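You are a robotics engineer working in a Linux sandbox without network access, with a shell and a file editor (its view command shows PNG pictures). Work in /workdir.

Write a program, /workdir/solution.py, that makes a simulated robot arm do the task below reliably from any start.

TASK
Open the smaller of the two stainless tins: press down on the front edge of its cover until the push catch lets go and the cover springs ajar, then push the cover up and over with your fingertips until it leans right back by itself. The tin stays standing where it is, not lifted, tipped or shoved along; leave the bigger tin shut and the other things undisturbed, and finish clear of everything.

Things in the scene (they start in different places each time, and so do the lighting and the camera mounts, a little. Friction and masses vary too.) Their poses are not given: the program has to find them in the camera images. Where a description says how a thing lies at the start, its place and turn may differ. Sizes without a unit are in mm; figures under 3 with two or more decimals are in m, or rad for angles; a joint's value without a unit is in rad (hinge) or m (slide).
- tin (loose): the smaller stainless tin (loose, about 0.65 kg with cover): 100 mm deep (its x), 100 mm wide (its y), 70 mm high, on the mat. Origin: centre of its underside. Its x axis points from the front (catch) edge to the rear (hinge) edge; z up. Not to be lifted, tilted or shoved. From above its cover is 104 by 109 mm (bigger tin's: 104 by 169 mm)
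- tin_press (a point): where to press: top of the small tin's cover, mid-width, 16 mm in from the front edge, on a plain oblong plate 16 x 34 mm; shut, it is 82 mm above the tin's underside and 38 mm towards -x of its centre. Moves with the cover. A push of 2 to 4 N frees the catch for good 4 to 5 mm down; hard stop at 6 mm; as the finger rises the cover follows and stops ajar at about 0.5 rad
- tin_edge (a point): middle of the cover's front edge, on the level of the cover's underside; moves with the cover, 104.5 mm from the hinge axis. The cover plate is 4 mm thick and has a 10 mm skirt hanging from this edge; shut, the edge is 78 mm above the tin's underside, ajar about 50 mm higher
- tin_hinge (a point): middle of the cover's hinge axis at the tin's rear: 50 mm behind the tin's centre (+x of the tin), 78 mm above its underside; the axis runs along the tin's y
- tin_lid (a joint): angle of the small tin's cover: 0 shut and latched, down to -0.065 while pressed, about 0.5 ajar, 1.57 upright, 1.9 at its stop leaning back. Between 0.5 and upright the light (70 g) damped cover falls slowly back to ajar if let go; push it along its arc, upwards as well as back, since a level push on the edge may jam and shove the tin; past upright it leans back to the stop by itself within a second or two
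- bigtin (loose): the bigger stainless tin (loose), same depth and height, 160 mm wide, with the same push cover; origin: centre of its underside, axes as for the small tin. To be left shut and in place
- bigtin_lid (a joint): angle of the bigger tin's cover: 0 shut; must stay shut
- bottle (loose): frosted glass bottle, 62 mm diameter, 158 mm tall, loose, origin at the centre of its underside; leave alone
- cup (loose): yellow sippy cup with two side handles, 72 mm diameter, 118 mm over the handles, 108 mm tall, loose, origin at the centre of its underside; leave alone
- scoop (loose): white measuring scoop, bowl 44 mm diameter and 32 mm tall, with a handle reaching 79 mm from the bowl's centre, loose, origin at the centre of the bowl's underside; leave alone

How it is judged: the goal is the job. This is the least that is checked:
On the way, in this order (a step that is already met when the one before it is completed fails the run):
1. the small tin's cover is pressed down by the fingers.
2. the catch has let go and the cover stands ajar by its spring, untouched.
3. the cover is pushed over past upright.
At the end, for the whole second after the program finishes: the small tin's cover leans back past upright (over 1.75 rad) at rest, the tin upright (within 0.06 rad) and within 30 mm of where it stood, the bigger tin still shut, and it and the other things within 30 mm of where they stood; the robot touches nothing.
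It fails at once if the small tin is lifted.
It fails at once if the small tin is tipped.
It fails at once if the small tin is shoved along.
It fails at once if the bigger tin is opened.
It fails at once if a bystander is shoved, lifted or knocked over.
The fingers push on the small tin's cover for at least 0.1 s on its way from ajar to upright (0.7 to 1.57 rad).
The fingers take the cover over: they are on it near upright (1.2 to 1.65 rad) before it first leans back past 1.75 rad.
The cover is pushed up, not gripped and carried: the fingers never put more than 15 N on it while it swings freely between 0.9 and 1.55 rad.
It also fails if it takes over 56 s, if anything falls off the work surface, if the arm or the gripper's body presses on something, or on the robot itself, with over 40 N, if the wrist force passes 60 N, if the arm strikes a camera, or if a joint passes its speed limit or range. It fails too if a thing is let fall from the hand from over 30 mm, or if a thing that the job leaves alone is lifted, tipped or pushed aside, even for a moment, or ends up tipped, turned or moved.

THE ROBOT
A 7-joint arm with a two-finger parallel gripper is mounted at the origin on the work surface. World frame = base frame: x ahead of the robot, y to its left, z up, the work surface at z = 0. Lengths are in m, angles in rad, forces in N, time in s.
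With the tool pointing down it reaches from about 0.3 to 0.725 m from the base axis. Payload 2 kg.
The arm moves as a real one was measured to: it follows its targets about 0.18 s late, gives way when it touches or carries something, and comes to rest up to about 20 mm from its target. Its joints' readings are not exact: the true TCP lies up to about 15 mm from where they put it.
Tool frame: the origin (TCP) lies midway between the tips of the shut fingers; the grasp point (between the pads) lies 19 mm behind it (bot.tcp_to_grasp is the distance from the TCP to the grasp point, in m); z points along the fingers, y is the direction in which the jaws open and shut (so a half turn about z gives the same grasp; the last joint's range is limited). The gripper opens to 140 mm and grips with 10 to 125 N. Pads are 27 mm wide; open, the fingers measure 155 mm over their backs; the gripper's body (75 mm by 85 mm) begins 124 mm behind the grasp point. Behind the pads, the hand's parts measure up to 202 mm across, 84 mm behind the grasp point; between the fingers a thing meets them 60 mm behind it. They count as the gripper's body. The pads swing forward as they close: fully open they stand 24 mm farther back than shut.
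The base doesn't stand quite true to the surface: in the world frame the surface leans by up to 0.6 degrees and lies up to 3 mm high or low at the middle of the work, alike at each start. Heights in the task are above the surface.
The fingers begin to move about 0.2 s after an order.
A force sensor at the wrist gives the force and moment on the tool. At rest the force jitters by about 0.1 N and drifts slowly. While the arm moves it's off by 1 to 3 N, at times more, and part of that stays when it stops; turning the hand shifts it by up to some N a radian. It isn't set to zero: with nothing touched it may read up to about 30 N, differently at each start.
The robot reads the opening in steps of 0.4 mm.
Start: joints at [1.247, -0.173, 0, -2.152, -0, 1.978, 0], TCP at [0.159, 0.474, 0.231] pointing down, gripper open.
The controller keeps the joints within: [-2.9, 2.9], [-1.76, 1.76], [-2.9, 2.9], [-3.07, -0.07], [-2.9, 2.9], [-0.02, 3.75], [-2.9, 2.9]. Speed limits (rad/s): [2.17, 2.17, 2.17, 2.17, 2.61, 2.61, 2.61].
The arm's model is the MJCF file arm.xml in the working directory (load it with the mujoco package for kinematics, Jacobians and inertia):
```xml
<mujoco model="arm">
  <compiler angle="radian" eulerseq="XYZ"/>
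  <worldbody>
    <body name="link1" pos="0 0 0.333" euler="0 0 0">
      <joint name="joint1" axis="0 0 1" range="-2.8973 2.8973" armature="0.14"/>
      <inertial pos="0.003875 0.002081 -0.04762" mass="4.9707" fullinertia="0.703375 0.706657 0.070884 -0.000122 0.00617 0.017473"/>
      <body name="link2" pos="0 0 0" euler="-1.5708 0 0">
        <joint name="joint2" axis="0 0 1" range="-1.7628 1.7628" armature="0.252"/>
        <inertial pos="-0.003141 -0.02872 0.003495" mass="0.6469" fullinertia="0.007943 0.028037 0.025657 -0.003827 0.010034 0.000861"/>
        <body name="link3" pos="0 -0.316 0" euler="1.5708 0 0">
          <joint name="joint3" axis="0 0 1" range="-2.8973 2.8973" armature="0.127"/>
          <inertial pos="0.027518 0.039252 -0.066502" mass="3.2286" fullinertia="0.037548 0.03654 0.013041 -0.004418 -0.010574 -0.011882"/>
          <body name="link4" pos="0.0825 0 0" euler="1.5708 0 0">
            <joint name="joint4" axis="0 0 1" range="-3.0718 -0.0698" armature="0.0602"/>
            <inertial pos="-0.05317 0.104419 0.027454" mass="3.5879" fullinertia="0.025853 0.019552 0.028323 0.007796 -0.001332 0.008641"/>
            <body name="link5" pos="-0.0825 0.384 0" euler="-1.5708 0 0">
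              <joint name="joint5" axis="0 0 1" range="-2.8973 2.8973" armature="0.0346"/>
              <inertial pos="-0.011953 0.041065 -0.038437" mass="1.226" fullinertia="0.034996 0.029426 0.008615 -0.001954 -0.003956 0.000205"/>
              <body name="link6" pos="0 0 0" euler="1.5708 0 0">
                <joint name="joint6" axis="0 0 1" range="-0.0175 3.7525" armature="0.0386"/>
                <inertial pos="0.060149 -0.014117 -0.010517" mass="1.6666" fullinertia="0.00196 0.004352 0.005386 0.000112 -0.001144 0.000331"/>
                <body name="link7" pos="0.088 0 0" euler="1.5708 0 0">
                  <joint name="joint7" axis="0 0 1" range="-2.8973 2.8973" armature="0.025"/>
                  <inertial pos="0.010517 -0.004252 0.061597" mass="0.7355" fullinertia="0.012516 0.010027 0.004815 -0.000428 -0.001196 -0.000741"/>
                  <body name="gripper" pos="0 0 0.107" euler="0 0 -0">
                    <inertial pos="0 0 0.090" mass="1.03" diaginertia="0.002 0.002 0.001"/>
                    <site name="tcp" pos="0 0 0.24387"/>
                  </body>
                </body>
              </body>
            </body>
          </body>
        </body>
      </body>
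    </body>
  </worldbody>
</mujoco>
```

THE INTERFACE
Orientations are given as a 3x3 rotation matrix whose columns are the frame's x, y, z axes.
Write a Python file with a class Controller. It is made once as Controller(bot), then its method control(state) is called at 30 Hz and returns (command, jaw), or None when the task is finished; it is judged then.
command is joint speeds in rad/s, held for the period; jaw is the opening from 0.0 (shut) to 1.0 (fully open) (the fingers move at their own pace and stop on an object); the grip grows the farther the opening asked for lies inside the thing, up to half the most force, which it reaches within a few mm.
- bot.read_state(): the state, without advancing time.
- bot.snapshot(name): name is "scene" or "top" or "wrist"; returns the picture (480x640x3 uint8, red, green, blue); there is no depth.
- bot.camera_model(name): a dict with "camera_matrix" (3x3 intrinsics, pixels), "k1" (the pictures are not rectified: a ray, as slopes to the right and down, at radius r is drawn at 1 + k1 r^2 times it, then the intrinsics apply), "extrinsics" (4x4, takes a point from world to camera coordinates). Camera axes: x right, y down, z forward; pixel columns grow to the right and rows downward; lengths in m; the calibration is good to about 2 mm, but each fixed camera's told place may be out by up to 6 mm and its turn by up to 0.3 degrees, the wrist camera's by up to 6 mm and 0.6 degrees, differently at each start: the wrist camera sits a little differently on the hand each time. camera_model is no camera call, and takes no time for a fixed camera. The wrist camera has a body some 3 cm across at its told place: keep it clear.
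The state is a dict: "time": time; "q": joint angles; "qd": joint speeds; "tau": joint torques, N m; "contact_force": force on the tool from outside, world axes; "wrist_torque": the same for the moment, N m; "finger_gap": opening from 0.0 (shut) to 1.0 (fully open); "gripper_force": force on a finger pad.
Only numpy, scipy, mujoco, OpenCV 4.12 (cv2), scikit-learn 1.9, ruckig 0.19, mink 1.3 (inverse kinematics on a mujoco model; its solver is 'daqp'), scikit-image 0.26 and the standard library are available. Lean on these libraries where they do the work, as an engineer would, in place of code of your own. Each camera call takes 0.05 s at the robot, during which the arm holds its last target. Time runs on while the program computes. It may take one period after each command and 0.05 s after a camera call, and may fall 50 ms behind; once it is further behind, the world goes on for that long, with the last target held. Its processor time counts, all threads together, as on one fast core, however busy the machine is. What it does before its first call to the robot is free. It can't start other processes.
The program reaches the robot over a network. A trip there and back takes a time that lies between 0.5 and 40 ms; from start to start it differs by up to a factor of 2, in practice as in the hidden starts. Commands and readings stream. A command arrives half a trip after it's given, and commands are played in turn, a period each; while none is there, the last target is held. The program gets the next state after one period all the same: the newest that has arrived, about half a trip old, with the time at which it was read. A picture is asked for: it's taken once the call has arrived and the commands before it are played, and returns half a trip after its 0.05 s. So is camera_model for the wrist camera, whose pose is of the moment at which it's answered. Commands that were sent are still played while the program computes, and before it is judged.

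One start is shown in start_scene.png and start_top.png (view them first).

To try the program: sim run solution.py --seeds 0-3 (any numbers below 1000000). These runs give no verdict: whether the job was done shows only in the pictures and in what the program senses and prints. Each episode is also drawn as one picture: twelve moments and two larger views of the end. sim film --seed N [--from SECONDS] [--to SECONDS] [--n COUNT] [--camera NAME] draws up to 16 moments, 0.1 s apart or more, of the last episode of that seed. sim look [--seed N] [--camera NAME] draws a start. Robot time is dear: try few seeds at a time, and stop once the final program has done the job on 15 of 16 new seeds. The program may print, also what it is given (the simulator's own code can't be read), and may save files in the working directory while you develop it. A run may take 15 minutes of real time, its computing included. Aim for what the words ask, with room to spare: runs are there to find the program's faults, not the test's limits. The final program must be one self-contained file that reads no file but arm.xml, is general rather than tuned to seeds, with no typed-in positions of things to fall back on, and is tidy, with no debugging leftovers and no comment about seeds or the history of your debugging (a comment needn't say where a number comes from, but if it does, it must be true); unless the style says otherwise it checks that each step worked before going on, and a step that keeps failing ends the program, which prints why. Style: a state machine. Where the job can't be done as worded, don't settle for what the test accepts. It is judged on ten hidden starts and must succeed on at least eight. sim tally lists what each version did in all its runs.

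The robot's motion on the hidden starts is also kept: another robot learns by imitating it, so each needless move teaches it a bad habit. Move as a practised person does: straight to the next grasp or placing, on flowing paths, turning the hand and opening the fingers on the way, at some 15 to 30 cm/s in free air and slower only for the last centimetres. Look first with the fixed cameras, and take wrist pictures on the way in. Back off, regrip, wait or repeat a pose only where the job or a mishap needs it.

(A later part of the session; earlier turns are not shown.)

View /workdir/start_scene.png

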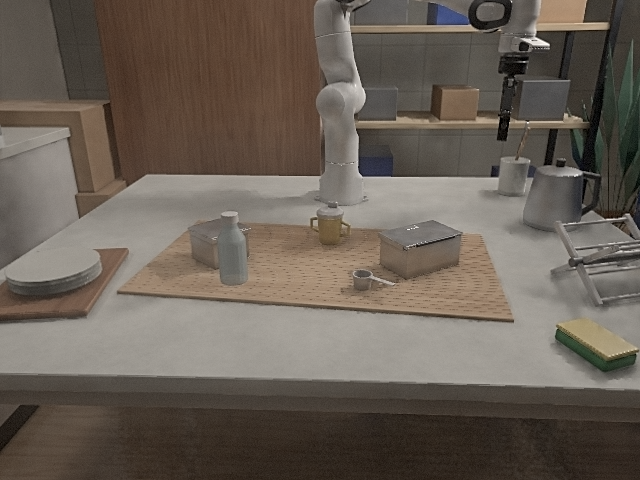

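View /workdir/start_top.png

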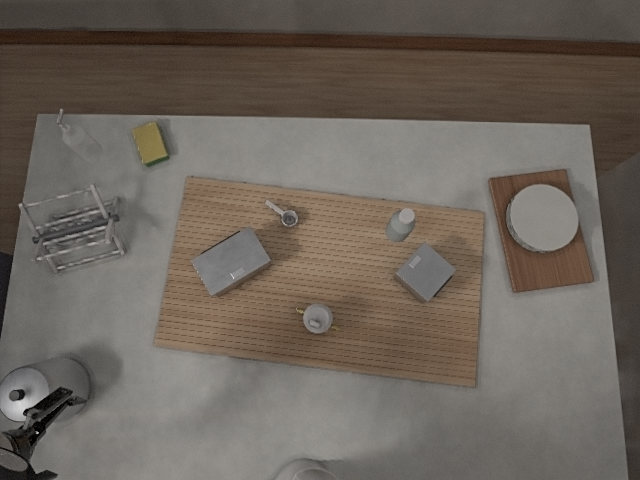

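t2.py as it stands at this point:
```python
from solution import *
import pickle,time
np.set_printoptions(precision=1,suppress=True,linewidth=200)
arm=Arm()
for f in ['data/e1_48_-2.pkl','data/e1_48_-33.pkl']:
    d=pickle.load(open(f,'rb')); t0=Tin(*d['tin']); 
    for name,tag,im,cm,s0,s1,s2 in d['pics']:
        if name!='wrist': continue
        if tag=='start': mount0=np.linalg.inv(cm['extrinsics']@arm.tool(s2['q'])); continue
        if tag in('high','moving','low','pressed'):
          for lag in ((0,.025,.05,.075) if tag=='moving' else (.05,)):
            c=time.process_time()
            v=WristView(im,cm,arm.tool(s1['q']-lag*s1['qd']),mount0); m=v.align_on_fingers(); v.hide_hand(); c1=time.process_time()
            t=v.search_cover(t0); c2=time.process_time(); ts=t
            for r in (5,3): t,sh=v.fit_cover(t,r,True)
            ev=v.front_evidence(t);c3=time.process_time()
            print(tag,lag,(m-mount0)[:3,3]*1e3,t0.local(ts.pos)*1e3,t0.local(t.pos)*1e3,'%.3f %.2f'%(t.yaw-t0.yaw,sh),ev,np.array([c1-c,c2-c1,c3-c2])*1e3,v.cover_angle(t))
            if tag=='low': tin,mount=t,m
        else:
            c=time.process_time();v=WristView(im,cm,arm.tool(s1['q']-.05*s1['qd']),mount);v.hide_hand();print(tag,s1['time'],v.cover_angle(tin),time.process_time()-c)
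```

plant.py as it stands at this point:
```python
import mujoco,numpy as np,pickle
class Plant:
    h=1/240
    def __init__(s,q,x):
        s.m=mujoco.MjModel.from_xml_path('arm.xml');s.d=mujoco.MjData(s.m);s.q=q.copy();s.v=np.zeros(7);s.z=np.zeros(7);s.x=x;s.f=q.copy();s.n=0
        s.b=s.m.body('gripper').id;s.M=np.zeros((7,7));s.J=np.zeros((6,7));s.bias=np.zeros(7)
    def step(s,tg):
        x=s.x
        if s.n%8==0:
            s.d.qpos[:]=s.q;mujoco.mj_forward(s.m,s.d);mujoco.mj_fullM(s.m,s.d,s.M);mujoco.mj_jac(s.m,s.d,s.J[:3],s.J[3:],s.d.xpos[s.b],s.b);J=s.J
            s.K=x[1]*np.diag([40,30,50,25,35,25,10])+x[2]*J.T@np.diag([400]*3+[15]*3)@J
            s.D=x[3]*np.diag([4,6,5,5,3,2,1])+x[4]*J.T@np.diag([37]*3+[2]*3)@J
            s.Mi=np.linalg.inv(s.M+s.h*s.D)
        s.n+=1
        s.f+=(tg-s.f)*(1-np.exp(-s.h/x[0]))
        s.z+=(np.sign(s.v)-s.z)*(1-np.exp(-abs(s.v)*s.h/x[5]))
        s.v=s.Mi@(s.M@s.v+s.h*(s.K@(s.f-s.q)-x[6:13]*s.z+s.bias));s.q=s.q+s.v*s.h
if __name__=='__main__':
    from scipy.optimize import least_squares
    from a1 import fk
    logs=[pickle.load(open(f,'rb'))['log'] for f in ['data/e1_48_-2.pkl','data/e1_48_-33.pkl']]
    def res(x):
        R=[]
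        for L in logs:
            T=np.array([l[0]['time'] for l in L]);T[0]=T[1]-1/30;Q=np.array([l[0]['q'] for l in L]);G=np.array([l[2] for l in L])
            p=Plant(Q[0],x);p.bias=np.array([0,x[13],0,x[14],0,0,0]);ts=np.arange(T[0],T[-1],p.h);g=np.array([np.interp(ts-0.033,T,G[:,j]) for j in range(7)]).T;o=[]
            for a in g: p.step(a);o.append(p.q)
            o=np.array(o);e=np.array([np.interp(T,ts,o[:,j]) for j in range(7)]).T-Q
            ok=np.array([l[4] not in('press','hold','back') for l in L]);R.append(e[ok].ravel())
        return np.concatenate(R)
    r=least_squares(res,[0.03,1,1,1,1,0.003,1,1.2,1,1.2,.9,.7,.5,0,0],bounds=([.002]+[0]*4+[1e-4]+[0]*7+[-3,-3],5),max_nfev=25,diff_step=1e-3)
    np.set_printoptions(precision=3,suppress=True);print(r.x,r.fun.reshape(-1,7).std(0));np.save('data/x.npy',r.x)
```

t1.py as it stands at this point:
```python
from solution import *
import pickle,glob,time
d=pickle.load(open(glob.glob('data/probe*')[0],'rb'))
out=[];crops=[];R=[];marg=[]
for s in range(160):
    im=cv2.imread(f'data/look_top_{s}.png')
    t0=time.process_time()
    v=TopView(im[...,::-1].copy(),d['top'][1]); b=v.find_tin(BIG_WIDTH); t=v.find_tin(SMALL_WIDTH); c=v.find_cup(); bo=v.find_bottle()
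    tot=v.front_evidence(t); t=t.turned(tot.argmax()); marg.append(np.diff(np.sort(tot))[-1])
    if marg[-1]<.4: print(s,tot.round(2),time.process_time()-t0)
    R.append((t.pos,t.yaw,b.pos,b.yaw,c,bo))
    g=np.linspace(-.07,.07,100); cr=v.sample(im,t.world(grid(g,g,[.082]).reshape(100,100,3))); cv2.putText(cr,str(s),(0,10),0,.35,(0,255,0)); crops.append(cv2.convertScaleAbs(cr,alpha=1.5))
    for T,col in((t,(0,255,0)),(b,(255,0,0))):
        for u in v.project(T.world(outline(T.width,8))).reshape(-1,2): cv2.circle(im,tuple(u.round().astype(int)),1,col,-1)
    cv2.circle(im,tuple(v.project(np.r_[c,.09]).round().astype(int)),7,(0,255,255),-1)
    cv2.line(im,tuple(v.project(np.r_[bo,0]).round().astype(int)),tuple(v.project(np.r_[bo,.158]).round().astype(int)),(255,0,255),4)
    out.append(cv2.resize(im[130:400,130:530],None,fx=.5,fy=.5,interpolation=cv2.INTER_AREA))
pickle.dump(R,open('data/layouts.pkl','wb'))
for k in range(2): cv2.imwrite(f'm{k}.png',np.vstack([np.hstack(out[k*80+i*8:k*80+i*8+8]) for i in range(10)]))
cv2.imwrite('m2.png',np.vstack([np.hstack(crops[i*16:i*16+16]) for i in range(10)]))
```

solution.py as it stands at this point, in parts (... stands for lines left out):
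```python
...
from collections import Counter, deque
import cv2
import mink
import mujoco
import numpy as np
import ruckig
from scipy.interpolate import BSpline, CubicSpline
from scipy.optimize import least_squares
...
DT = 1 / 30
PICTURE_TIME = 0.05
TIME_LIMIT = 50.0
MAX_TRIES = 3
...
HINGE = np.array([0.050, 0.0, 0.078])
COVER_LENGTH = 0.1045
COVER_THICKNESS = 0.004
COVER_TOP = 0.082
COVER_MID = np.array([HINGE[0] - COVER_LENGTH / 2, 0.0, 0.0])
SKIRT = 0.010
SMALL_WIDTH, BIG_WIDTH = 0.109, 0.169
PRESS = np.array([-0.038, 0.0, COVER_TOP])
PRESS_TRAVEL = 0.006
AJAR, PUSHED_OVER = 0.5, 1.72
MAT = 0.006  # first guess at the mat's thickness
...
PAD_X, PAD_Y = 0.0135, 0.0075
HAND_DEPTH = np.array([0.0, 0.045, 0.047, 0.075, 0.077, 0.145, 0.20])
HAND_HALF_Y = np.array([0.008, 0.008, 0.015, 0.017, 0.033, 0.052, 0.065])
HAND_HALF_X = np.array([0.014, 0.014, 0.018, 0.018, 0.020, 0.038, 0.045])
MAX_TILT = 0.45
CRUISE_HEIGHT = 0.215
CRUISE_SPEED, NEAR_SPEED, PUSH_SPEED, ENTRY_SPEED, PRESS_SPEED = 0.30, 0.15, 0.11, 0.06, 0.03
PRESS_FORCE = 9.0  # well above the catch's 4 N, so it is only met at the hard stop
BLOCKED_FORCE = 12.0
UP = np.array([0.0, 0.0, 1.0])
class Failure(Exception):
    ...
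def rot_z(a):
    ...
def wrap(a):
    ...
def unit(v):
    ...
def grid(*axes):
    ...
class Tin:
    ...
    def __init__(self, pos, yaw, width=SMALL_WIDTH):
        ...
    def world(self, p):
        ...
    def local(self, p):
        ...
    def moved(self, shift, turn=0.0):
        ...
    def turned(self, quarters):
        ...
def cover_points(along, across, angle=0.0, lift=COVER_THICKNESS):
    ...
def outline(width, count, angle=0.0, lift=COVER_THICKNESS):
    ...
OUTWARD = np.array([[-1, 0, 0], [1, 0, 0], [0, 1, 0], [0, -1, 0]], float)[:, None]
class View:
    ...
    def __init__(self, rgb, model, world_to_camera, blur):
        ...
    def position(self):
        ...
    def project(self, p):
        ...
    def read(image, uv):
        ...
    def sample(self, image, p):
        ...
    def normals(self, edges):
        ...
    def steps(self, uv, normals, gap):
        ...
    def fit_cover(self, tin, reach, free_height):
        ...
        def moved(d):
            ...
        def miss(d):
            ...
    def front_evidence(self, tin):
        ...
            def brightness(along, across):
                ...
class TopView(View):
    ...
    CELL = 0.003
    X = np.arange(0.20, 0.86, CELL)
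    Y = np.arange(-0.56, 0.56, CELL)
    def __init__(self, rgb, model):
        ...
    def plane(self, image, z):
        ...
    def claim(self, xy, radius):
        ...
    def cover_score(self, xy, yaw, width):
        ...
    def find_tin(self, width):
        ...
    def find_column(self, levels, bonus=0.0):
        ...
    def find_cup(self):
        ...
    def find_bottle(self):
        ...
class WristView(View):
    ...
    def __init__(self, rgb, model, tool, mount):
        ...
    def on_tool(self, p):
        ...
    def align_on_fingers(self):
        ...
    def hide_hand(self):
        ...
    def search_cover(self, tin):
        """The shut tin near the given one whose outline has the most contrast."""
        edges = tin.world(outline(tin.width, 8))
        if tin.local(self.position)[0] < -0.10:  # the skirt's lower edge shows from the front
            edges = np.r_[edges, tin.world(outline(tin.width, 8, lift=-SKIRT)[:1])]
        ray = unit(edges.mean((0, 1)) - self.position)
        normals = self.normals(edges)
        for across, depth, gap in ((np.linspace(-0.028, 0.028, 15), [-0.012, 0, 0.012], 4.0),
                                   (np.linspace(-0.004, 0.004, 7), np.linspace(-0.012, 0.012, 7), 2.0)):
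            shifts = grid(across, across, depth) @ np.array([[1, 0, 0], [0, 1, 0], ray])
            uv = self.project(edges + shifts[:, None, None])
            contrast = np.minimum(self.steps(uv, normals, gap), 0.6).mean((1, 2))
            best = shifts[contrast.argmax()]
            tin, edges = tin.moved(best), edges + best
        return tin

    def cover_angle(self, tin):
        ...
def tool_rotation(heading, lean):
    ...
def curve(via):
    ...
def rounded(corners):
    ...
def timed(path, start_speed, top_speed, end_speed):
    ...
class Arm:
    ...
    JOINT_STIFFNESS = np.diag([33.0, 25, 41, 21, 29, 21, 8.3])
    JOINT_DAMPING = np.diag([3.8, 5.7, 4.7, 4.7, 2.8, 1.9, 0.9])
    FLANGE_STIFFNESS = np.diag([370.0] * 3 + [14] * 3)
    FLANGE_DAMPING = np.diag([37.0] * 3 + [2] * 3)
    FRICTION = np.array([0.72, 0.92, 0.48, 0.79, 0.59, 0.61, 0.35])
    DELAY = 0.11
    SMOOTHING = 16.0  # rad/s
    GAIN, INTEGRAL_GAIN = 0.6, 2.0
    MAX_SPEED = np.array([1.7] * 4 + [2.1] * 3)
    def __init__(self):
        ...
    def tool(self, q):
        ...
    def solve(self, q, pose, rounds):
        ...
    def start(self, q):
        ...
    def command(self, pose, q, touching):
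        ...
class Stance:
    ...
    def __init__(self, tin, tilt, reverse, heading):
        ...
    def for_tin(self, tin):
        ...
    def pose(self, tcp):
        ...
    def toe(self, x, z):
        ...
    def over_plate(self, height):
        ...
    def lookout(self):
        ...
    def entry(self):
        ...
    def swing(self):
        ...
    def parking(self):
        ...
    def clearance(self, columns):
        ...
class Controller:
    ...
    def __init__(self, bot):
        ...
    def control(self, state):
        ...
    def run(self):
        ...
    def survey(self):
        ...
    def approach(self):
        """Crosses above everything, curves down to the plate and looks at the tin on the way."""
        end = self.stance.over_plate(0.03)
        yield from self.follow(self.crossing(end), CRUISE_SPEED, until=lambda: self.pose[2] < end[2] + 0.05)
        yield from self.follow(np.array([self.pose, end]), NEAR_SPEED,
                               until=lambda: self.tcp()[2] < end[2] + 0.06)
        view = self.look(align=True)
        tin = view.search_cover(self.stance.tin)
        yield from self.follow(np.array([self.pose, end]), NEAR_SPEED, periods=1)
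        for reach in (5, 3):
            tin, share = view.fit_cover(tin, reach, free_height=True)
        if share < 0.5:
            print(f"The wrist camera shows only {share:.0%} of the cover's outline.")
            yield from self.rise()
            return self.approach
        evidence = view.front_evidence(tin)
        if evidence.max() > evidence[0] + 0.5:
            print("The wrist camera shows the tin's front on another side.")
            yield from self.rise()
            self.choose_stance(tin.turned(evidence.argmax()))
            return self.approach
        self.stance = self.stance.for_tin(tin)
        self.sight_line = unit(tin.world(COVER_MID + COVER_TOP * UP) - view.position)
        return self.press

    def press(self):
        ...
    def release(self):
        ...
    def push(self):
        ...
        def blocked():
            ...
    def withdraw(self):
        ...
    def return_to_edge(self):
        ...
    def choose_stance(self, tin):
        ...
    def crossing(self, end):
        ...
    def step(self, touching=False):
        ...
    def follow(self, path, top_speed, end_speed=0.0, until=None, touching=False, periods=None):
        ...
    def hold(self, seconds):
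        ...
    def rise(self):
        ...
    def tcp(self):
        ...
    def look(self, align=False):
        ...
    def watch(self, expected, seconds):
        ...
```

```bash
cd /workdir; python - <<'E'
s=open('solution.py').read()
s=s.replace("""            contrast = np.minimum(self.steps(uv, normals, gap), 0.6).mean((1, 2))
""","""            contrast = np.minimum(self.steps(uv, normals, gap), 0.6)
            contrast = np.where(self.read(self.hidden, uv) == 0, contrast, 0.25).mean((1, 2))
""").replace("end[2] + 0.05)","end[2] + 0.06)").replace("self.tcp()[2] < end[2] + 0.06","self.tcp()[2] < end[2] + 0.07")
open('solution.py','w').write(s)
E
OMP_NUM_THREADS=1 python t2.py | grep -E "^(high|low|pressed|moving 0.05)"
cat > mock.py <<'E'
import solution as S, pickle, sys, io, contextlib, time
from solution import *
from plant import Plant
X=np.load('data/x.npy'); Ls=pickle.load(open('data/layouts.pkl','rb')); A=Arm()
np.set_printoptions(precision=1,suppress=True,linewidth=200)
def run(i,verbose=False):
    pos,yaw,bp,by,cup,bo=Ls[i]; tin=Tin(pos,yaw); rng=np.random.default_rng(i)
    x=X.copy(); x[6:13]*=rng.uniform(.7,1.4,7); x[0]+=rng.uniform(0,.03)
    P=Plant(np.array([1.247,-.166,0,-2.151,0,1.978,0]),x); P.bias=np.r_[0,rng.normal(0,1),0,rng.normal(0,.5),0,0,0]; tg=P.q.copy(); T=[0]
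    class V:
        position=pos+[0,0,.4]
        def __init__(s,*a):pass
        def find_tin(s,w): return tin.moved(rng.uniform(-.01,.01,3))
        def find_cup(s):return cup
        def find_bottle(s):return bo
        def front_evidence(s,t):return np.array([1,0,0,0])
        def search_cover(s,t):return tin
        def fit_cover(s,t,*a,**k):return t,1
        def cover_angle(s,t):return .5 if c.tries['push']==0 else 1.9
    class B:
        def snapshot(s,n): pass
        def camera_model(s,n): return {'extrinsics':np.eye(4)}
    S.TopView=V; c=Controller(B())
    def look(align=False):
        for _ in range(14):P.step(tg)
        T[0]+=.058; 
        if align: lk.append(tin.local(A.tool(P.q)[:3,3])*1e3); lk.append(np.degrees(np.arccos((np.trace(A.tool(P.q)[:3,:3].T@tool_rotation(c.stance.heading,c.stance.lean))-1)/2)))
        return V()
    c.look=look; rec=[];lk=[]
    with contextlib.redirect_stdout(io.StringIO()) as o:
      while 1:
        p=A.tool(P.q)[:3,3]; f=np.zeros(3)
        if hasattr(c,'stance') and c.tries['press'] and not c.tries['release'] and p[2]<c.stance.over_plate(-.006)[2]: f[2]=12
        t0=time.process_time(); r=c.control(dict(time=T[0],q=P.q.copy(),qd=P.v.copy(),contact_force=f)); dt=time.process_time()-t0
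        if r is None:break
        for _ in range(8): tg=tg+r[0]/240; P.step(tg)
        T[0]+=DT; rec.append((T[0],list(c.tries)[-1],tin.local(c.pose[:3]),tin.local(A.tool(P.q)[:3,3]),P.v.copy(),r[0],P.q.copy(),dt))
    ref=np.array([r[2] for r in rec if r[1]=='push']); ref=np.concatenate([np.linspace(a,b,10) for a,b in zip(ref,ref[1:])]); act=np.array([r[3] for r in rec if r[1]=='push'])
    e=np.linalg.norm(act[:,None]-ref,axis=2).min(1).max(); Q=np.array([r[6] for r in rec]); allp=tin.world(np.array([r[3] for r in rec]))
    near=np.linalg.norm(allp[:,:2]-bo,axis=1)<.06
    if verbose:
        print(o.getvalue())
        for k,r in enumerate(rec):
            if k%2==0:print('%.2f'%r[0],r[1],r[2]*1e3,r[3]*1e3,'%.0f'%(np.linalg.norm(r[3]-rec[k-1][3])*3e4),r[5]*10)
    return '%3d r %.2f rev %d tilt %.2f clr %.0f T %.1f err %.1f vmax %.2f cmd %.2f q4 %.2f q7 %.1f q5 %.1f q3 %.1f cpu %.0f overbottle %.3f look %s %.1f %s'%(i,np.hypot(*pos[:2]),c.stance.reverse,c.stance.tilt,c.stance.clearance(c.columns)*1e3,T[0],e*1e3,max(abs(r[4]).max() for r in rec),max(abs(r[5]).max() for r in rec),Q[:,3].max(),Q[-1,6],Q[-1,4],Q[-1,2],max(r[7] for r in rec)*1e3,allp[near,2].min() if near.any() else 1,lk[0],lk[1],'' if 'Done' in o.getvalue() and max(c.tries.values())==1 else o.getvalue())
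if __name__=='__main__':
    if len(sys.argv)>1: print(run(int(sys.argv[1]),True))
    else:
        from multiprocessing import Pool
        for l in Pool(4).map(run,range(160)):print(l)
E
export OMP_NUM_THREADS=1; python mock.py 8; python mock.py >mock.txt; sort -k7 -n mock.txt | head -32; sort -k9 -n mock.txt | head -8;  sort -k13 -n mock.txt | tail -4; sort -k15 -n mock.txt | tail -4;sort -k29 -n mock.txt | head -3
```

```text
high 0.05 [-2.4 -1.   0.6] [-1.9  6.9 11.9] [-3.7  7.2  7.6] -0.031 1.00 [0.7 0.  0.1 0.2] [11.3  2.9  8.2] 0.0
moving 0.05 [-2.4 -1.   0.6] [-4.   6.6 11.9] [-3.6  6.8  7.9] -0.035 1.00 [0.8 0.  0.2 0.2] [7.4 2.7 6.4] 0.0
low 0.05 [-2.4 -1.   0.6] [-2.1  5.3 11.8] [-3.6  5.4  7.4] -0.034 1.00 [0.8 0.2 0.5 0.5] [7.7 3.1 6.2] 0.0
pressed 0.05 [-2.4 -0.5  0.6] [-1.4  5.   7.9] [-2.6  5.2  5.9] -0.029 1.00 [0.8 0.  0.2 0.5] [7.8 3.5 6.9] 0.0
high 0.05 [-1.5 -5.   0.3] [ -0.7 -10.2  20.7] [  1.7 -11.   16.1] -0.025 1.00 [1.3 0.2 0.4 0.3] [7.3 3.3 6.7] 0.025
moving 0.05 [-1.5 -5.   0.3] [ -0.6 -10.7  16.9] [  1.  -10.9  13.9] -0.027 1.00 [1.1 0.2 0.3 0.2] [7.3 3.4 6.7] 0.025
low 0.05 [-1.9 -5.   0.5] [-9.9 -9.4 15.2] [ -9.  -10.2  14.8] -0.023 1.00 [0.8 0.  0.  0.1] [7.9 4.  8.3] 0.0
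pressed 0.05 [-3.4 -5.   0.8] [ -2.5 -10.8  11.4] [ -1.4 -11.2   8.7] -0.028 0.98 [1.5 0.  0.  0.1] [7.6 3.7 7.2] 0.0
 0.00 s  survey
 0.00 s  approach
 2.56 s  press
 3.99 s  release
 5.09 s  push
 7.22 s  withdraw
Done: the cover leans back and the hand is clear.

0.03 approach [  51.1 -586.6  221.8] [  51.  -586.7  221.8] 17712 [  0.  -10.5   0.  -11.2  -0.1   6.5   0. ]
0.10 approach [  50.9 -585.6  221.8] [  51.  -586.7  221.8] 1 [-0.5 -0.3 -0.4 -0.8  0.1  1.1 -1.3]
0.17 approach [  50.5 -582.1  221.7] [  50.9 -586.6  221.8] 3 [-1.2 -2.9 -0.7 -3.  -0.1  0.7 -2.5]
0.23 approach [  49.6 -575.5  221.5] [  50.5 -586.2  221.9] 12 [-1.4 -3.6 -1.  -3.6 -0.5  0.4 -2.4]
0.30 approach [  48.4 -565.8  221.3] [  49.5 -584.5  221.8] 36 [-1.6 -3.7 -1.2 -3.7 -0.8 -0.2 -2.4]
0.37 approach [  46.8 -553.1  221. ] [  48.2 -580.2  221.5] 79 [-2.  -3.8 -1.5 -3.5 -0.9 -1.4 -2.4]
0.43 approach [  44.7 -537.2  220.7] [  46.5 -572.7  221. ] 129 [-2.4 -3.8 -1.8 -3.3 -1.  -2.  -2.5]
0.50 approach [  42.3 -518.7  220.3] [  44.5 -561.7  220.6] 180 [-2.8 -2.8 -1.9 -2.5 -1.2 -1.9 -2.2]
0.57 approach [  39.8 -499.2  219.9] [  41.9 -547.6  220.2] 226 [-3.  -1.6 -1.7 -1.4 -1.1 -2.1 -1.7]
0.63 approach [  37.3 -479.6  219.4] [  39.1 -531.   219.8] 261 [-3.4 -0.9 -1.6 -0.7 -1.  -2.6 -1.5]
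0.70 approach [  34.8 -460.1  219. ] [  37.1 -512.5  219.6] 282 [-3.8 -0.5 -1.6 -0.2 -1.  -2.6 -1.4]
0.77 approach [  32.3 -440.7  218.6] [  35.6 -493.4  219.4] 289 [-4.2  0.  -1.5  0.2 -1.  -2.6 -1.3]
0.83 approach [  29.8 -421.4  218.1] [  34.1 -474.2  219.2] 289 [-4.4  0.5 -1.5  0.7 -1.  -2.7 -1.2]
0.90 approach [  27.3 -402.1  217.7] [  32.2 -455.   219. ] 288 [-4.6  1.6 -1.4  2.  -0.9 -3.3 -1.1]
0.97 approach [  24.8 -383.   217.3] [  30.  -435.9  218.7] 288 [-4.8  5.  -1.3  4.9 -0.8 -4.1 -1.2]
1.03 approach [  22.4 -363.9  216.9] [  27.4 -416.9  217.9] 288 [-5.   3.4 -1.2  3.3 -0.8 -3.5 -1.1]
1.10 approach [  19.9 -344.9  216.4] [  25.3 -397.6  216.8] 293 [-5.1  3.1 -1.1  3.3 -0.7 -3.6 -1. ]
1.17 approach [  17.5 -325.9  216. ] [  23.8 -378.   216. ] 294 [-5.2  3.5 -1.   3.7 -0.6 -3.5 -1. ]
1.23 approach [  15.  -307.   215.6] [  22.3 -358.6  215.8] 291 [-5.3  3.9 -1.   3.9 -0.6 -3.3 -1. ]
1.30 approach [  12.6 -288.   215.2] [  20.2 -339.6  216.1] 287 [-5.4  4.2 -0.9  4.1 -0.5 -3.2 -1.1]
1.37 approach [  10.1 -269.1  214.8] [  17.6 -320.8  216.4] 284 [-5.5  4.4 -0.8  4.3 -0.4 -3.2 -1.2]
1.43 approach [   7.7 -250.2  214.3] [  14.7 -302.1  216.5] 284 [-5.6  4.6 -0.7  4.6 -0.4 -3.2 -1.3]
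1.50 approach [   5.3 -231.2  213.9] [  11.6 -283.4  216.2] 284 [-5.6  4.8 -0.6  4.9 -0.3 -3.2 -1.4]
1.57 approach [   2.8 -212.2  213.5] [   8.6 -264.6  215.5] 286 [-5.7  4.9 -0.5  5.3 -0.2 -3.3 -1.5]
1.63 approach [   0.3 -193.2  213.1] [   5.8 -245.7  214.5] 287 [-5.7  5.1 -0.4  5.7 -0.2 -3.3 -1.7]
1.70 approach [  -2.1 -174.1  212.7] [   3.1 -226.8  213.6] 288 [-5.8  5.3 -0.3  6.1 -0.2 -3.3 -1.8]
1.77 approach [  -4.6 -154.9  212.2] [   0.6 -207.7  212.9] 288 [-5.8  5.5 -0.1  6.4 -0.2 -3.2 -1.9]
1.83 approach [  -7.1 -135.6  211.8] [  -1.9 -188.7  212.4] 289 [-5.9  5.7  0.1  6.8 -0.3 -3.2 -2.1]
1.90 approach [  -9.6 -116.3  211.4] [  -4.4 -169.5  212.3] 290 [-6.   5.9  0.4  7.1 -0.4 -3.1 -2.2]
1.97 approach [-12.1 -96.8 211. ] [  -6.9 -150.3  212.3] 291 [-6.1  6.   0.7  7.4 -0.5 -3.  -2.3]
2.03 approach [-14.6 -77.3 210.4] [  -9.4 -131.   212.4] 293 [-6.1  6.2  0.8  7.5 -0.6 -2.8 -2.5]
2.10 approach [-17.1 -57.7 209. ] [ -11.9 -111.5  212.4] 295 [-5.9  6.3  0.8  7.3 -0.7 -2.2 -2.7]
2.17 approach [-19.6 -38.2 206.2] [-14.4 -91.9 212.1] 297 [-5.7  6.3  0.9  6.7 -0.8 -1.4 -2.9]
2.23 approach [-22.1 -19.4 200.1] [-16.9 -72.2 210.9] 297 [-5.1  6.   1.1  4.5 -0.9  0.6 -2.5]
2.30 approach [-23.5  -8.4 185. ] [-19.4 -53.  208. ] 293 [ -0.3  -1.6   2.8 -11.1  -1.6  11.3   2.8]
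2.37 approach [-23.5  -8.4 166. ] [-21.4 -36.  201.4] 263 [-2.5 -1.4  2.  -7.  -0.4  7.9  0.5]
2.43 approach [-23.5  -8.4 148.3] [-21.1 -24.6 190.8] 232 [-3.2  1.   1.7 -4.8 -0.2  7.6  2.9]
2.56 approach [-23.5  -8.4 132.8] [-22.9 -13.6 164.3] 626 [-2.5  1.9  1.6 -2.7 -0.2  5.6  1.2]
2.62 press [-24.9  -3.3 119.1] [-24.5 -10.9 151.5] 191 [-2.8  3.8  1.3 -0.1 -0.5  4.1  0.2]
2.69 press [-25.6  -0.7 106.5] [-26.1  -8.4 140.7] 162 [-1.6  0.7  1.9 -3.5 -0.6  4.5  1.1]
2.76 press [-25.8  -0.   96.4] [-27.7  -5.7 131.1] 149 [-1.6  0.4  1.8 -3.1 -0.5  3.8  1.1]
2.82 press [-25.8   0.   95.9] [-28.7  -3.4 122.1] 135 [-1.6 -0.3  1.4 -0.7 -0.4  0.6  0.2]
2.89 press [-25.8   0.   95.9] [-28.7  -1.8 114.7] 106 [-1.2  2.5  1.1  0.4 -0.4  1.   0.2]
2.96 press [-25.8   0.   95.9] [-28.   -1.  109.1] 80 [-0.9  2.   0.8  0.9 -0.3  0.2  0.1]
3.02 press [-25.8   0.   95.9] [-27.   -0.4 104.8] 63 [-0.6  0.9  0.7  1.  -0.3 -0.7  0.1]
3.09 press [-25.8   0.   95.9] [-26.   -0.2 101.4] 49 [-0.5  0.2  0.7  0.8 -0.2 -1.2  0.1]
3.16 press [-25.8   0.   95.9] [-25.2  -0.2  99. ] 35 [-0.5 -0.1  0.6  0.4 -0.2 -0.9  0.1]
3.22 press [-25.8  -0.   97.5] [-24.5  -0.4  97.4] 23 [-0.5 -1.4  0.7  0.9 -0.1 -2.7 -0.2]
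3.29 press [-25.8  -0.   97.6] [-24.5  -0.7  96.8] 6 [-0.5  1.1  0.5  0.4 -0.2 -0.   0.1]
3.36 press [-25.8   0.   95.9] [-24.7  -1.   96.8] 6 [-0.5  0.7  0.4 -1.  -0.2  2.8  0.4]
3.42 press [-25.8   0.   93.9] [-24.8  -1.3  96.6] 5 [-0.4  0.1  0.4 -1.1 -0.1  2.3  0.3]
3.49 press [-25.8   0.   91.9] [-25.   -1.4  96.5] 4 [-0.4  0.2  0.3 -0.7 -0.1  1.4  0.2]
3.56 press [-25.8   0.   89.9] [-25.4  -1.4  95.9] 13 [-0.3  0.3  0.3 -0.6 -0.1  1.   0.2]
3.62 press [-25.8   0.   87.9] [-26.2  -1.1  94.7] 25 [-0.2  0.4  0.3 -0.5 -0.1  0.7  0.1]
3.69 press [-25.8   0.   85.8] [-27.   -0.7  92.9] 33 [-0.2  0.3  0.2 -0.4 -0.1  0.5  0.1]
3.76 press [-25.8   0.   83.8] [-27.3  -0.5  90.5] 37 [-0.1  0.3  0.2 -0.3 -0.1  0.5  0.1]
3.82 press [-25.8   0.   81.8] [-27.3  -0.5  87.9] 40 [-0.1  0.3  0.1 -0.2 -0.   0.5  0.1]
3.89 press [-25.8   0.   79.8] [-27.2  -0.6  85.2] 39 [-0.1  0.3  0.1 -0.2 -0.   0.6  0.1]
3.96 press [-25.8   0.   77.8] [-27.   -0.7  82.8] 36 [-0.1  0.3  0.1 -0.2 -0.   0.6  0.1]
4.02 release [-25.8   0.   76.8] [-27.   -0.9  80.7] 31 [-0.1 -1.3  0.1 -0.2  0.1 -0.4 -0.2]
4.09 release [-25.8   0.   76.8] [-27.1  -1.   79. ] 22 [-0.1  0.2  0.   0.3  0.1 -0.3 -0.3]
4.16 release [-25.8   0.   76.8] [-27.1  -1.1  78.1] 10 [-0.   0.2  0.   0.4  0.  -0.7 -0.2]
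4.22 release [-25.8   0.   78. ] [-27.1  -1.2  78. ] 1 [ 0.  -1.9  0.1  0.6  0.2 -3.2 -0.6]
4.29 release [-25.8   0.   81.7] [-27.2  -1.2  78.1] 1 [ 0.  -1.   0.   1.3  0.2 -3.3 -0.9]
4.36 release [-26.2  -0.   86. ] [-27.3  -1.2  78.3] 5 [ 0.   0.   0.1  1.9  0.1 -2.4 -0.7]
4.42 release [-27.9   0.   91.9] [-27.6  -1.1  79. ] 15 [ 0.4  0.8  0.1  4.2  0.3 -3.6 -0.5]
4.49 release [-33.   0.  99.] [-28.1  -1.2  81.3] 43 [ 1.   6.2 -0.1 10.1  0.7 -5.   0.1]
4.56 release [-41.3   0.  104.3] [-29.5  -1.3  85.7] 80 [ 0.9  6.6 -0.   9.9  0.6 -4.3  1. ]
4.62 release [-50.8   0.  107.5] [-32.7  -1.5  92.1] 116 [ 0.7  5.   0.1  8.2  0.5 -3.7  1.3]
4.69 release [-60.5   0.  109.1] [-38.1  -1.3  99.1] 138 [ 0.6  4.1  0.   7.2  0.5 -3.2  1. ]
4.76 release [-68.6   0.  109.8] [-45.5  -0.8 105.2] 144 [ 0.5  1.9 -0.1  4.   0.4 -2.   0.5]
4.82 release [-73.7   0.  109.9] [-53.5   0.  109.4] 134 [ 0.5 -0.1 -0.3  0.8  0.4 -0.8  0. ]
4.89 release [-75.9  -0.  110. ] [-61.    0.8 111.6] 110 [ 0.4 -1.  -0.4 -1.1  0.2  0.1 -0.4]
4.96 release [-76.2   0.  110. ] [-66.7   1.4 112. ] 79 [ 0.3 -0.3 -0.3 -0.5  0.   0.3 -0.6]
5.02 release [-76.2   0.  110. ] [-70.5   1.6 111.3] 53 [ 0.2  0.4 -0.1  0.4 -0.   0.1 -0.5]
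5.09 release [-76.2   0.  110. ] [-72.9   1.5 110.2] 35 [ 0.  -0.1 -0.  -0.1 -0.   0.5 -0.3]
5.22 push [-76.2   0.  109.6] [-75.2   1.7 108.5] 17 [-0.2 -1.4 -0.  -2.3 -0.   1.9 -0. ]
5.28 push [-76.2   0.  107.4] [-75.7   1.9 108.2] 6 [-0.  -0.3 -0.  -3.3 -0.1  4.1  0.5]
5.35 push [-75.3   0.  103. ] [-75.6   1.9 108.1] 3 [-0.3 -2.1  0.1 -5.3 -0.1  3.9  0.6]
5.42 push [-72.3   0.   98.6] [-75.4   1.8 107.6] 10 [-0.6 -5.   0.2 -7.5 -0.2  3.6  0.2]
5.48 push [-68.3   0.   95.2] [-74.7   1.7 106.4] 26 [-0.5 -3.2  0.1 -5.8 -0.3  3.3 -0.1]
5.55 push [-63.6   0.   92.6] [-73.8   1.8 103.5] 52 [-0.5 -2.7  0.  -5.1 -0.3  2.8 -0.4]
5.62 push [-58.5  -0.   91.4] [-72.    1.9  99.4] 72 [-0.5 -3.1 -0.  -4.7 -0.3  1.9 -0.7]
5.68 push [-53.2   0.   92. ] [-68.7   1.9  95.2] 82 [-0.5 -3.  -0.  -3.6 -0.3  0.9 -0.9]
5.75 push [-48.9  -0.   94.4] [-64.1   1.7  92.2] 83 [-0.2 -1.1  0.  -1.  -0.2 -0.1 -0.7]
5.82 push [-46.2   0.   97.4] [-59.    1.3  91.1] 78 [-0.2 -0.7  0.  -0.2 -0.1 -0.5 -0.5]
5.88 push [-43.7  -0.  101.7] [-54.2   0.9  92. ] 74 [-0.2 -2.2  0.1 -0.2 -0.  -3.5 -0.6]
5.95 push [-41.1   0.  107.8] [-49.9   0.4  94.8] 78 [-0.2 -2.4  0.  -0.4 -0.  -3.1 -0.8]
6.02 push [-37.9   0.  114.4] [-46.9   0.3  99. ] 78 [-0.3 -2.3 -0.  -1.4 -0.2 -1.6 -0.8]
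6.08 push [-33.8   0.  120.5] [-44.6   0.1 104.2] 89 [-0.4 -2.6 -0.  -2.1 -0.4 -1.1 -0.8]
6.15 push [-29.1   0.  126. ] [-41.4  -0.3 110.2] 106 [-0.4 -2.6 -0.  -2.1 -0.4 -0.8 -0.7]
6.22 push [-24.1  -0.  131.4] [-37.1  -1.  116.3] 114 [-0.4 -2.7 -0.1 -2.  -0.5 -0.5 -0.6]
6.28 push [-18.9  -0.  136.4] [-32.4  -1.6 122.2] 113 [-0.4 -2.9 -0.1 -2.4 -0.5 -0.2 -0.5]
6.35 push [-13.3  -0.  141.1] [-27.5  -1.9 127.6] 109 [-0.5 -3.1 -0.1 -2.9 -0.5 -0.  -0.5]
6.42 push [ -7.2  -0.  145.2] [-22.3  -1.7 132.5] 106 [-0.5 -3.3 -0.1 -3.2 -0.4  0.2 -0.5]
6.48 push [ -0.8  -0.  148.7] [-17.   -1.2 137. ] 104 [-0.5 -3.3 -0.1 -3.5 -0.4  0.9 -0.5]
6.55 push [  5.8   0.  151.8] [-11.4  -0.6 140.9] 104 [-0.5 -3.4 -0.1 -3.9 -0.3  1.9 -0.5]
6.62 push [ 12.6   0.  154.3] [ -5.3  -0.2 144.6] 108 [-0.6 -3.4 -0.1 -4.  -0.4  1.9 -0.5]
6.68 push [ 19.6   0.  156.4] [  1.3  -0.1 148.1] 113 [-0.6 -3.3 -0.1 -3.8 -0.4  1.4 -0.5]
6.75 push [ 26.8   0.  158.1] [  8.3  -0.2 151.2] 116 [-0.7 -3.2 -0.1 -3.8 -0.4  1.2 -0.5]
6.82 push [ 34.    0.  159.1] [ 15.5  -0.4 154.1] 115 [-0.7 -3.  -0.1 -3.8 -0.4  1.2 -0.5]
6.88 push [ 41.2   0.  159.6] [ 22.4  -0.4 156.2] 107 [-0.7 -2.7 -0.1 -3.6 -0.4  1.1 -0.5]
6.95 push [ 47.3   0.  159.7] [ 29.2  -0.4 157.6] 103 [-0.6 -1.   0.1 -1.6 -0.3  0.5 -0.3]
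7.02 push [ 50.8   0.  159.7] [ 35.8  -0.3 158.4] 98 [-0.5  0.8  0.5  0.7 -0.1 -0.3  0. ]
7.08 push [ 51.7   0.  159.7] [ 41.6  -0.3 158.8] 84 [-0.6  0.6  0.6  0.9  0.1 -0.5  0.2]
7.15 push [ 51.8   0.  159.7] [ 46.   -0.4 158.9] 60 [-0.6 -0.5  0.5 -0.1  0.2 -0.5  0.5]
7.22 push [ 51.8   0.  159.7] [ 48.9  -0.7 158.9] 39 [-0.4 -0.4  0.4 -0.1  0.2 -0.8  0.5]
7.28 withdraw [ 51.5   0.  159.9] [ 50.7  -0.9 158.9] 24 [-0.2  0.8  0.4  1.7  0.2 -1.8  0.3]
7.35 withdraw [ 50.1   0.  161.5] [ 51.4  -1.  159. ] 5 [ 0.1  3.5  0.4  6.4  0.5 -4.8  0.1]
7.42 withdraw [ 46.7   0.  165.5] [ 51.3  -1.  159. ] 2 [ 0.6  3.3  0.2  6.5  0.8 -4.2  0.2]
7.48 withdraw [ 41.3   0.  171.8] [ 50.3  -1.1 159.6] 25 [ 1.1  3.  -0.1  7.   0.8 -4.5  0.3]
7.55 withdraw [ 34.8   0.  179.3] [ 48.   -1.1 162.3] 64 [ 0.9  2.8 -0.1  6.7  0.6 -4.6  0.2]
7.62 withdraw [ 28.3   0.  186.8] [ 44.7  -1.1 168. ] 109 [ 0.7  2.4 -0.   5.7  0.5 -3.8  0.1]
7.68 withdraw [ 22.9   0.  193.1] [ 40.2  -0.8 175.5] 138 [ 0.5  1.5 -0.1  3.5  0.3 -2.4  0. ]
7.75 withdraw [ 19.5   0.  197.1] [ 35.   -0.2 183.5] 142 [ 0.4  0.4 -0.2  1.2  0.2 -1.  -0.1]
7.82 withdraw [ 18.    0.  198.7] [ 29.9   0.6 190.3] 121 [ 0.3 -0.3 -0.2 -0.4  0.  -0.1 -0.2]
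7.88 withdraw [ 17.8   0.  199. ] [ 25.8   1.2 195. ] 85 [ 0.2 -0.2 -0.1 -0.2 -0.1  0.  -0.2]
7.95 withdraw [ 17.8   0.  199. ] [ 23.    1.7 197.5] 48 [ 0.  -0.1  0.   0.2 -0.1 -0.1 -0.2]
8.02 withdraw [ 17.8   0.  199. ] [ 21.3   1.9 198.3] 24 [-0.  -0.6  0.  -0.3 -0.   0.3 -0.1]
8.14 withdraw [ 17.8   0.  199. ] [ 19.7   2.3 198. ] 10 [-0.1 -1.6  0.  -1.8  0.   1.3 -0.1]
8.21 withdraw [ 17.8   0.  199. ] [ 19.5   2.4 197.8] 3 [-0.  -0.8  0.  -1.   0.1  0.9 -0. ]
8.27 withdraw [ 17.8   0.  199. ] [ 19.4   2.4 197.9] 4 [-0.  -0.4 -0.  -0.6  0.1  0.6 -0. ]
8.34 withdraw [ 17.8   0.  199. ] [ 19.3   2.4 198. ] 1 [ 0.  -0.2 -0.  -0.3  0.1  0.3 -0. ]
8.41 withdraw [ 17.8   0.  199. ] [ 19.3   2.4 198. ] 0 [ 0.  -0.1 -0.  -0.1  0.1  0.1 -0. ]
8.47 withdraw [ 17.8   0.  199. ] [ 19.3   2.4 198. ] 0 [ 0.  -0.  -0.  -0.   0.1  0.  -0. ]
  8 r 0.49 rev 0 tilt 0.45 clr 109 T 8.5 err 2.4 vmax 0.69 cmd 1.19 q4 -1.50 q7 -0.4 q5 -0.2 q3 -0.0 cpu 10 overbottle 1.000 look [-22.1 -15.6 171.4] 0.2 
 27 r 0.66 rev 0 tilt 0.05 clr 40 T 9.7 err 2.8 vmax 1.17 cmd 1.70 q4 -1.15 q7 0.1 q5 0.0 q3 0.0 cpu 4 overbottle 1.000 look [-30.9  -4.  162.4] 1.0 
 62 r 0.66 rev 0 tilt 0.10 clr 219 T 9.9 err 2.9 vmax 1.22 cmd 1.70 q4 -1.00 q7 -0.2 q5 -0.0 q3 -0.0 cpu 9 overbottle 1.000 look [-13.8   4.2 164.8] 1.2 
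116 r 0.71 rev 0 tilt 0.10 clr 51 T 9.7 err 3.4 vmax 1.42 cmd 1.70 q4 -1.10 q7 -1.2 q5 -0.1 q3 -0.0 cpu 4 overbottle 1.000 look [-24.8   5.1 163.2] 0.8 
  2 r 0.66 rev 0 tilt 0.15 clr 188 T 9.5 err 2.7 vmax 1.23 cmd 1.70 q4 -1.05 q7 -0.7 q5 -0.1 q3 -0.0 cpu 5 overbottle 1.000 look [-24.8  -8.3 169.7] 0.6 
 67 r 0.64 rev 0 tilt 0.15 clr 242 T 9.7 err 2.4 vmax 1.27 cmd 1.70 q4 -0.95 q7 0.0 q5 0.0 q3 0.0 cpu 5 overbottle 1.000 look [-18.2 -16.3 170.7] 0.6 
 74 r 0.66 rev 0 tilt 0.15 clr 110 T 9.5 err 2.4 vmax 1.23 cmd 1.70 q4 -1.00 q7 0.7 q5 0.1 q3 0.0 cpu 5 overbottle 1.000 look [-23.6 -10.4 155. ] 0.4 
 79 r 0.63 rev 0 tilt 0.15 clr 86 T 9.2 err 2.2 vmax 1.11 cmd 1.70 q4 -1.14 q7 0.5 q5 0.1 q3 0.0 cpu 5 overbottle 1.000 look [-30.3   0.4 174.8] 0.6 
112 r 0.65 rev 0 tilt 0.15 clr 255 T 9.7 err 1.7 vmax 1.28 cmd 1.70 q4 -0.97 q7 -0.5 q5 -0.1 q3 -0.0 cpu 5 overbottle 1.000 look [-27.  -16.5 168.1] 0.5 
  0 r 0.68 rev 0 tilt 0.20 clr 187 T 10.0 err 3.3 vmax 1.32 cmd 1.70 q4 -0.77 q7 0.8 q5 0.1 q3 0.0 cpu 9 overbottle 1.000 look [ -9.9  11.5 162.7] 1.1 
101 r 0.65 rev 0 tilt 0.20 clr 196 T 8.3 err 2.3 vmax 1.11 cmd 1.70 q4 -0.87 q7 -0.5 q5 -0.1 q3 -0.0 cpu 6 overbottle 1.000 look [-20.2 -19.3 170.3] 0.7 
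150 r 0.62 rev 0 tilt 0.20 clr 62 T 9.1 err 2.1 vmax 1.15 cmd 1.70 q4 -1.04 q7 -0.2 q5 -0.0 q3 0.0 cpu 6 overbottle 1.000 look [-22.9  -6.  173.5] 0.5 
 58 r 0.66 rev 0 tilt 0.25 clr 269 T 8.2 err 2.1 vmax 1.05 cmd 1.70 q4 -0.99 q7 -0.9 q5 -0.2 q3 -0.0 cpu 6 overbottle 1.000 look [-21.4  -9.1 168.3] 0.3 
134 r 0.61 rev 0 tilt 0.25 clr 161 T 9.5 err 2.4 vmax 1.16 cmd 1.70 q4 -0.99 q7 -0.3 q5 -0.1 q3 -0.0 cpu 7 overbottle 1.000 look [-14.9  -9.5 161.5] 0.9 
 22 r 0.60 rev 0 tilt 0.30 clr 196 T 9.2 err 3.5 vmax 1.14 cmd 1.70 q4 -1.05 q7 -0.5 q5 -0.2 q3 -0.0 cpu 7 overbottle 1.000 look [-14.6  -4.  175.4] 0.8 
 59 r 0.59 rev 0 tilt 0.30 clr 62 T 9.6 err 2.5 vmax 1.26 cmd 1.70 q4 -0.90 q7 -0.0 q5 -0.0 q3 -0.0 cpu 8 overbottle 1.000 look [-22.   -5.3 158.6] 0.1 
 78 r 0.63 rev 0 tilt 0.30 clr 212 T 9.9 err 2.2 vmax 1.29 cmd 1.70 q4 -0.96 q7 0.7 q5 0.2 q3 0.0 cpu 7 overbottle 1.000 look [-13.8  -5.3 160.6] 0.6 
 88 r 0.64 rev 0 tilt 0.30 clr 187 T 8.1 err 2.6 vmax 1.13 cmd 1.70 q4 -0.90 q7 -0.7 q5 -0.2 q3 -0.0 cpu 7 overbottle 1.000 look [-30.7 -12.9 165.4] 0.2 
155 r 0.47 rev 1 tilt 0.30 clr 143 T 8.9 err 2.5 vmax 1.35 cmd 2.10 q4 -2.15 q7 -0.1 q5 0.0 q3 0.0 cpu 7 overbottle 1.000 look [-31.5   1.1 159.4] 0.3 
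156 r 0.64 rev 0 tilt 0.30 clr 311 T 9.9 err 3.1 vmax 1.30 cmd 1.70 q4 -1.11 q7 0.8 q5 0.2 q3 0.0 cpu 7 overbottle 1.000 look [-22.5  -3.6 177.7] 0.6 
  5 r 0.58 rev 0 tilt 0.35 clr 179 T 8.3 err 2.1 vmax 1.05 cmd 1.70 q4 -1.07 q7 0.4 q5 0.1 q3 0.0 cpu 8 overbottle 1.000 look [-23.  -14.8 182.3] 1.2 
 39 r 0.57 rev 0 tilt 0.35 clr 68 T 8.9 err 2.8 vmax 1.09 cmd 1.70 q4 -0.98 q7 -0.0 q5 -0.0 q3 -0.0 cpu 9 overbottle 1.000 look [-12.1  -1.6 169. ] 0.9 
 72 r 0.50 rev 1 tilt 0.35 clr 137 T 9.3 err 3.8 vmax 0.79 cmd 1.31 q4 -2.15 q7 -0.2 q5 0.1 q3 -0.0 cpu 13 overbottle 1.000 look [-27.8   7.7 168.9] 0.8 
106 r 0.59 rev 0 tilt 0.35 clr 197 T 9.8 err 2.7 vmax 1.28 cmd 1.70 q4 -0.93 q7 0.4 q5 0.1 q3 0.0 cpu 8 overbottle 1.000 look [-19.2   5.7 163.4] 0.6 
128 r 0.56 rev 0 tilt 0.35 clr 72 T 8.8 err 2.0 vmax 1.08 cmd 1.70 q4 -1.05 q7 -0.2 q5 -0.1 q3 -0.0 cpu 8 overbottle 1.000 look [-21.8   4.8 168.2] 0.6 
159 r 0.48 rev 1 tilt 0.35 clr 174 T 8.9 err 3.3 vmax 1.43 cmd 2.10 q4 -2.15 q7 -0.3 q5 0.1 q3 -0.0 cpu 8 overbottle 1.000 look [-27.5   3.7 174.3] 0.3 
 11 r 0.60 rev 0 tilt 0.40 clr 91 T 8.4 err 3.9 vmax 1.08 cmd 1.70 q4 -0.88 q7 -0.6 q5 -0.2 q3 -0.0 cpu 9 overbottle 1.000 look [-14.4  -9.5 175.9] 0.6 
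 56 r 0.63 rev 0 tilt 0.40 clr 122 T 7.8 err 2.7 vmax 1.03 cmd 1.70 q4 -0.94 q7 -0.8 q5 -0.3 q3 -0.0 cpu 9 overbottle 1.000 look [-32.7 -22.8 185. ] 0.3 
 80 r 0.66 rev 0 tilt 0.40 clr 319 T 9.9 err 2.3 vmax 1.31 cmd 1.70 q4 -0.90 q7 1.0 q5 0.3 q3 0.0 cpu 9 overbottle 1.000 look [-21.1   5.2 163.2] 0.3 
127 r 0.61 rev 0 tilt 0.40 clr 34 T 9.3 err 2.7 vmax 1.16 cmd 1.70 q4 -1.06 q7 -0.7 q5 -0.3 q3 -0.0 cpu 9 overbottle 1.000 look [-22.4 -12.7 169.2] 0.7 
130 r 0.52 rev 1 tilt 0.40 clr 312 T 8.4 err 2.6 vmax 0.84 cmd 1.20 q4 -2.15 q7 -0.1 q5 0.0 q3 -0.0 cpu 9 overbottle 1.000 look [-28.8  16.2 170.4] 0.9 
136 r 0.61 rev 0 tilt 0.40 clr 378 T 8.2 err 2.5 vmax 0.97 cmd 1.70 q4 -0.97 q7 0.7 q5 0.2 q3 0.0 cpu 10 overbottle 1.000 look [-16.6  -1.8 172.4] 1.4 
137 r 0.59 rev 0 tilt 0.40 clr 35 T 9.3 err 2.2 vmax 1.26 cmd 1.70 q4 -0.94 q7 -0.5 q5 -0.2 q3 -0.0 cpu 10 overbottle 1.000 look [-20.9  -2.3 168.5] 0.6 
127 r 0.61 rev 0 tilt 0.40 clr 34 T 9.3 err 2.7 vmax 1.16 cmd 1.70 q4 -1.06 q7 -0.7 q5 -0.3 q3 -0.0 cpu 9 overbottle 1.000 look [-22.4 -12.7 169.2] 0.7 
137 r 0.59 rev 0 tilt 0.40 clr 35 T 9.3 err 2.2 vmax 1.26 cmd 1.70 q4 -0.94 q7 -0.5 q5 -0.2 q3 -0.0 cpu 10 overbottle 1.000 look [-20.9  -2.3 168.5] 0.6 
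 45 r 0.60 rev 0 tilt 0.45 clr 36 T 9.0 err 3.6 vmax 0.55 cmd 1.12 q4 -1.84 q7 -1.2 q5 -0.5 q3 -0.0 cpu 9 overbottle 1.000 look [-37.7  -7.5 170.4] 0.3 
 12 r 0.61 rev 0 tilt 0.45 clr 38 T 9.1 err 2.5 vmax 0.65 cmd 1.63 q4 -1.50 q7 1.0 q5 0.4 q3 0.0 cpu 9 overbottle 1.000 look [-18.7   8.4 168.8] 1.0 
 27 r 0.66 rev 0 tilt 0.05 clr 40 T 9.7 err 2.8 vmax 1.17 cmd 1.70 q4 -1.15 q7 0.1 q5 0.0 q3 0.0 cpu 4 overbottle 1.000 look [-30.9  -4.  162.4] 1.0 
110 r 0.59 rev 0 tilt 0.45 clr 42 T 9.2 err 4.0 vmax 0.64 cmd 1.52 q4 -1.93 q7 1.3 q5 0.5 q3 0.0 cpu 9 overbottle 1.000 look [-21.4   2.  175.5] 0.6 
115 r 0.57 rev 0 tilt 0.45 clr 44 T 8.2 err 2.3 vmax 0.65 cmd 1.68 q4 -1.51 q7 0.9 q5 0.4 q3 0.0 cpu 9 overbottle 1.000 look [-13.5   6.3 173.9] 1.4 
 96 r 0.53 rev 0 tilt 0.45 clr 46 T 8.3 err 4.0 vmax 0.49 cmd 1.12 q4 -1.70 q7 -0.9 q5 -0.4 q3 -0.0 cpu 9 overbottle 1.000 look [-34.1 -10.7 176. ] 0.5 
113 r 0.51 rev 0 tilt 0.45 clr 126 T 9.2 err 4.5 vmax 0.81 cmd 1.66 q4 -1.63 q7 -0.7 q5 -0.3 q3 -0.0 cpu 10 overbottle 1.000 look [-15.6  -9.2 175.6] 0.7 
 48 r 0.54 rev 0 tilt 0.45 clr 263 T 7.8 err 4.6 vmax 0.64 cmd 1.12 q4 -1.57 q7 -0.8 q5 -0.3 q3 -0.0 cpu 9 overbottle 1.000 look [-20.2  -7.9 171.3] 0.6 
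153 r 0.59 rev 0 tilt 0.45 clr 146 T 8.0 err 4.6 vmax 0.99 cmd 1.12 q4 -1.95 q7 -1.4 q5 -0.5 q3 -0.0 cpu 18 overbottle 1.000 look [-26.    2.6 179.2] 0.7 
 13 r 0.55 rev 0 tilt 0.45 clr 75 T 8.3 err 5.0 vmax 0.90 cmd 1.12 q4 -2.00 q7 1.3 q5 0.5 q3 -0.0 cpu 9 overbottle 1.000 look [-12.9   4.1 169.4] 2.1 
107 r 0.63 rev 1 tilt 0.45 clr 145 T 8.8 err 2.5 vmax 1.45 cmd 1.47 q4 -1.90 q7 1.6 q5 -0.5 q3 -0.0 cpu 9 overbottle 1.000 look [-43.5  -8.7 187. ] 0.9 
 60 r 0.59 rev 1 tilt 0.45 clr 189 T 8.8 err 2.8 vmax 1.48 cmd 1.50 q4 -2.00 q7 1.7 q5 -0.5 q3 -0.0 cpu 9 overbottle 1.000 look [-27.4   1.4 173.9] 0.5 
140 r 0.59 rev 1 tilt 0.45 clr 111 T 8.5 err 2.2 vmax 1.59 cmd 1.63 q4 -2.00 q7 -1.7 q5 0.5 q3 0.0 cpu 9 overbottle 1.000 look [-18.3   8.7 163.3] 0.7 
100 r 0.58 rev 1 tilt 0.45 clr 268 T 8.5 err 4.2 vmax 1.65 cmd 1.69 q4 -2.10 q7 1.6 q5 -0.5 q3 0.0 cpu 9 overbottle 1.000 look [-29.6   0.8 173.7] 1.0 
  0 r 0.68 rev 0 tilt 0.20 clr 187 T 10.0 err 3.3 vmax 1.32 cmd 1.70 q4 -0.77 q7 0.8 q5 0.1 q3 0.0 cpu 9 overbottle 1.000 look [ -9.9  11.5 162.7] 1.1 
  1 r 0.50 rev 0 tilt 0.45 clr 210 T 9.1 err 2.2 vmax 1.03 cmd 1.70 q4 -1.29 q7 0.1 q5 0.1 q3 0.0 cpu 9 overbottle 1.000 look [-25.   -4.  170.9] 0.5 
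  2 r 0.66 rev 0 tilt 0.15 clr 188 T 9.5 err 2.7 vmax 1.23 cmd 1.70 q4 -1.05 q7 -0.7 q5 -0.1 q3 -0.0 cpu 5 overbottle 1.000 look [-24.8  -8.3 169.7] 0.6
```

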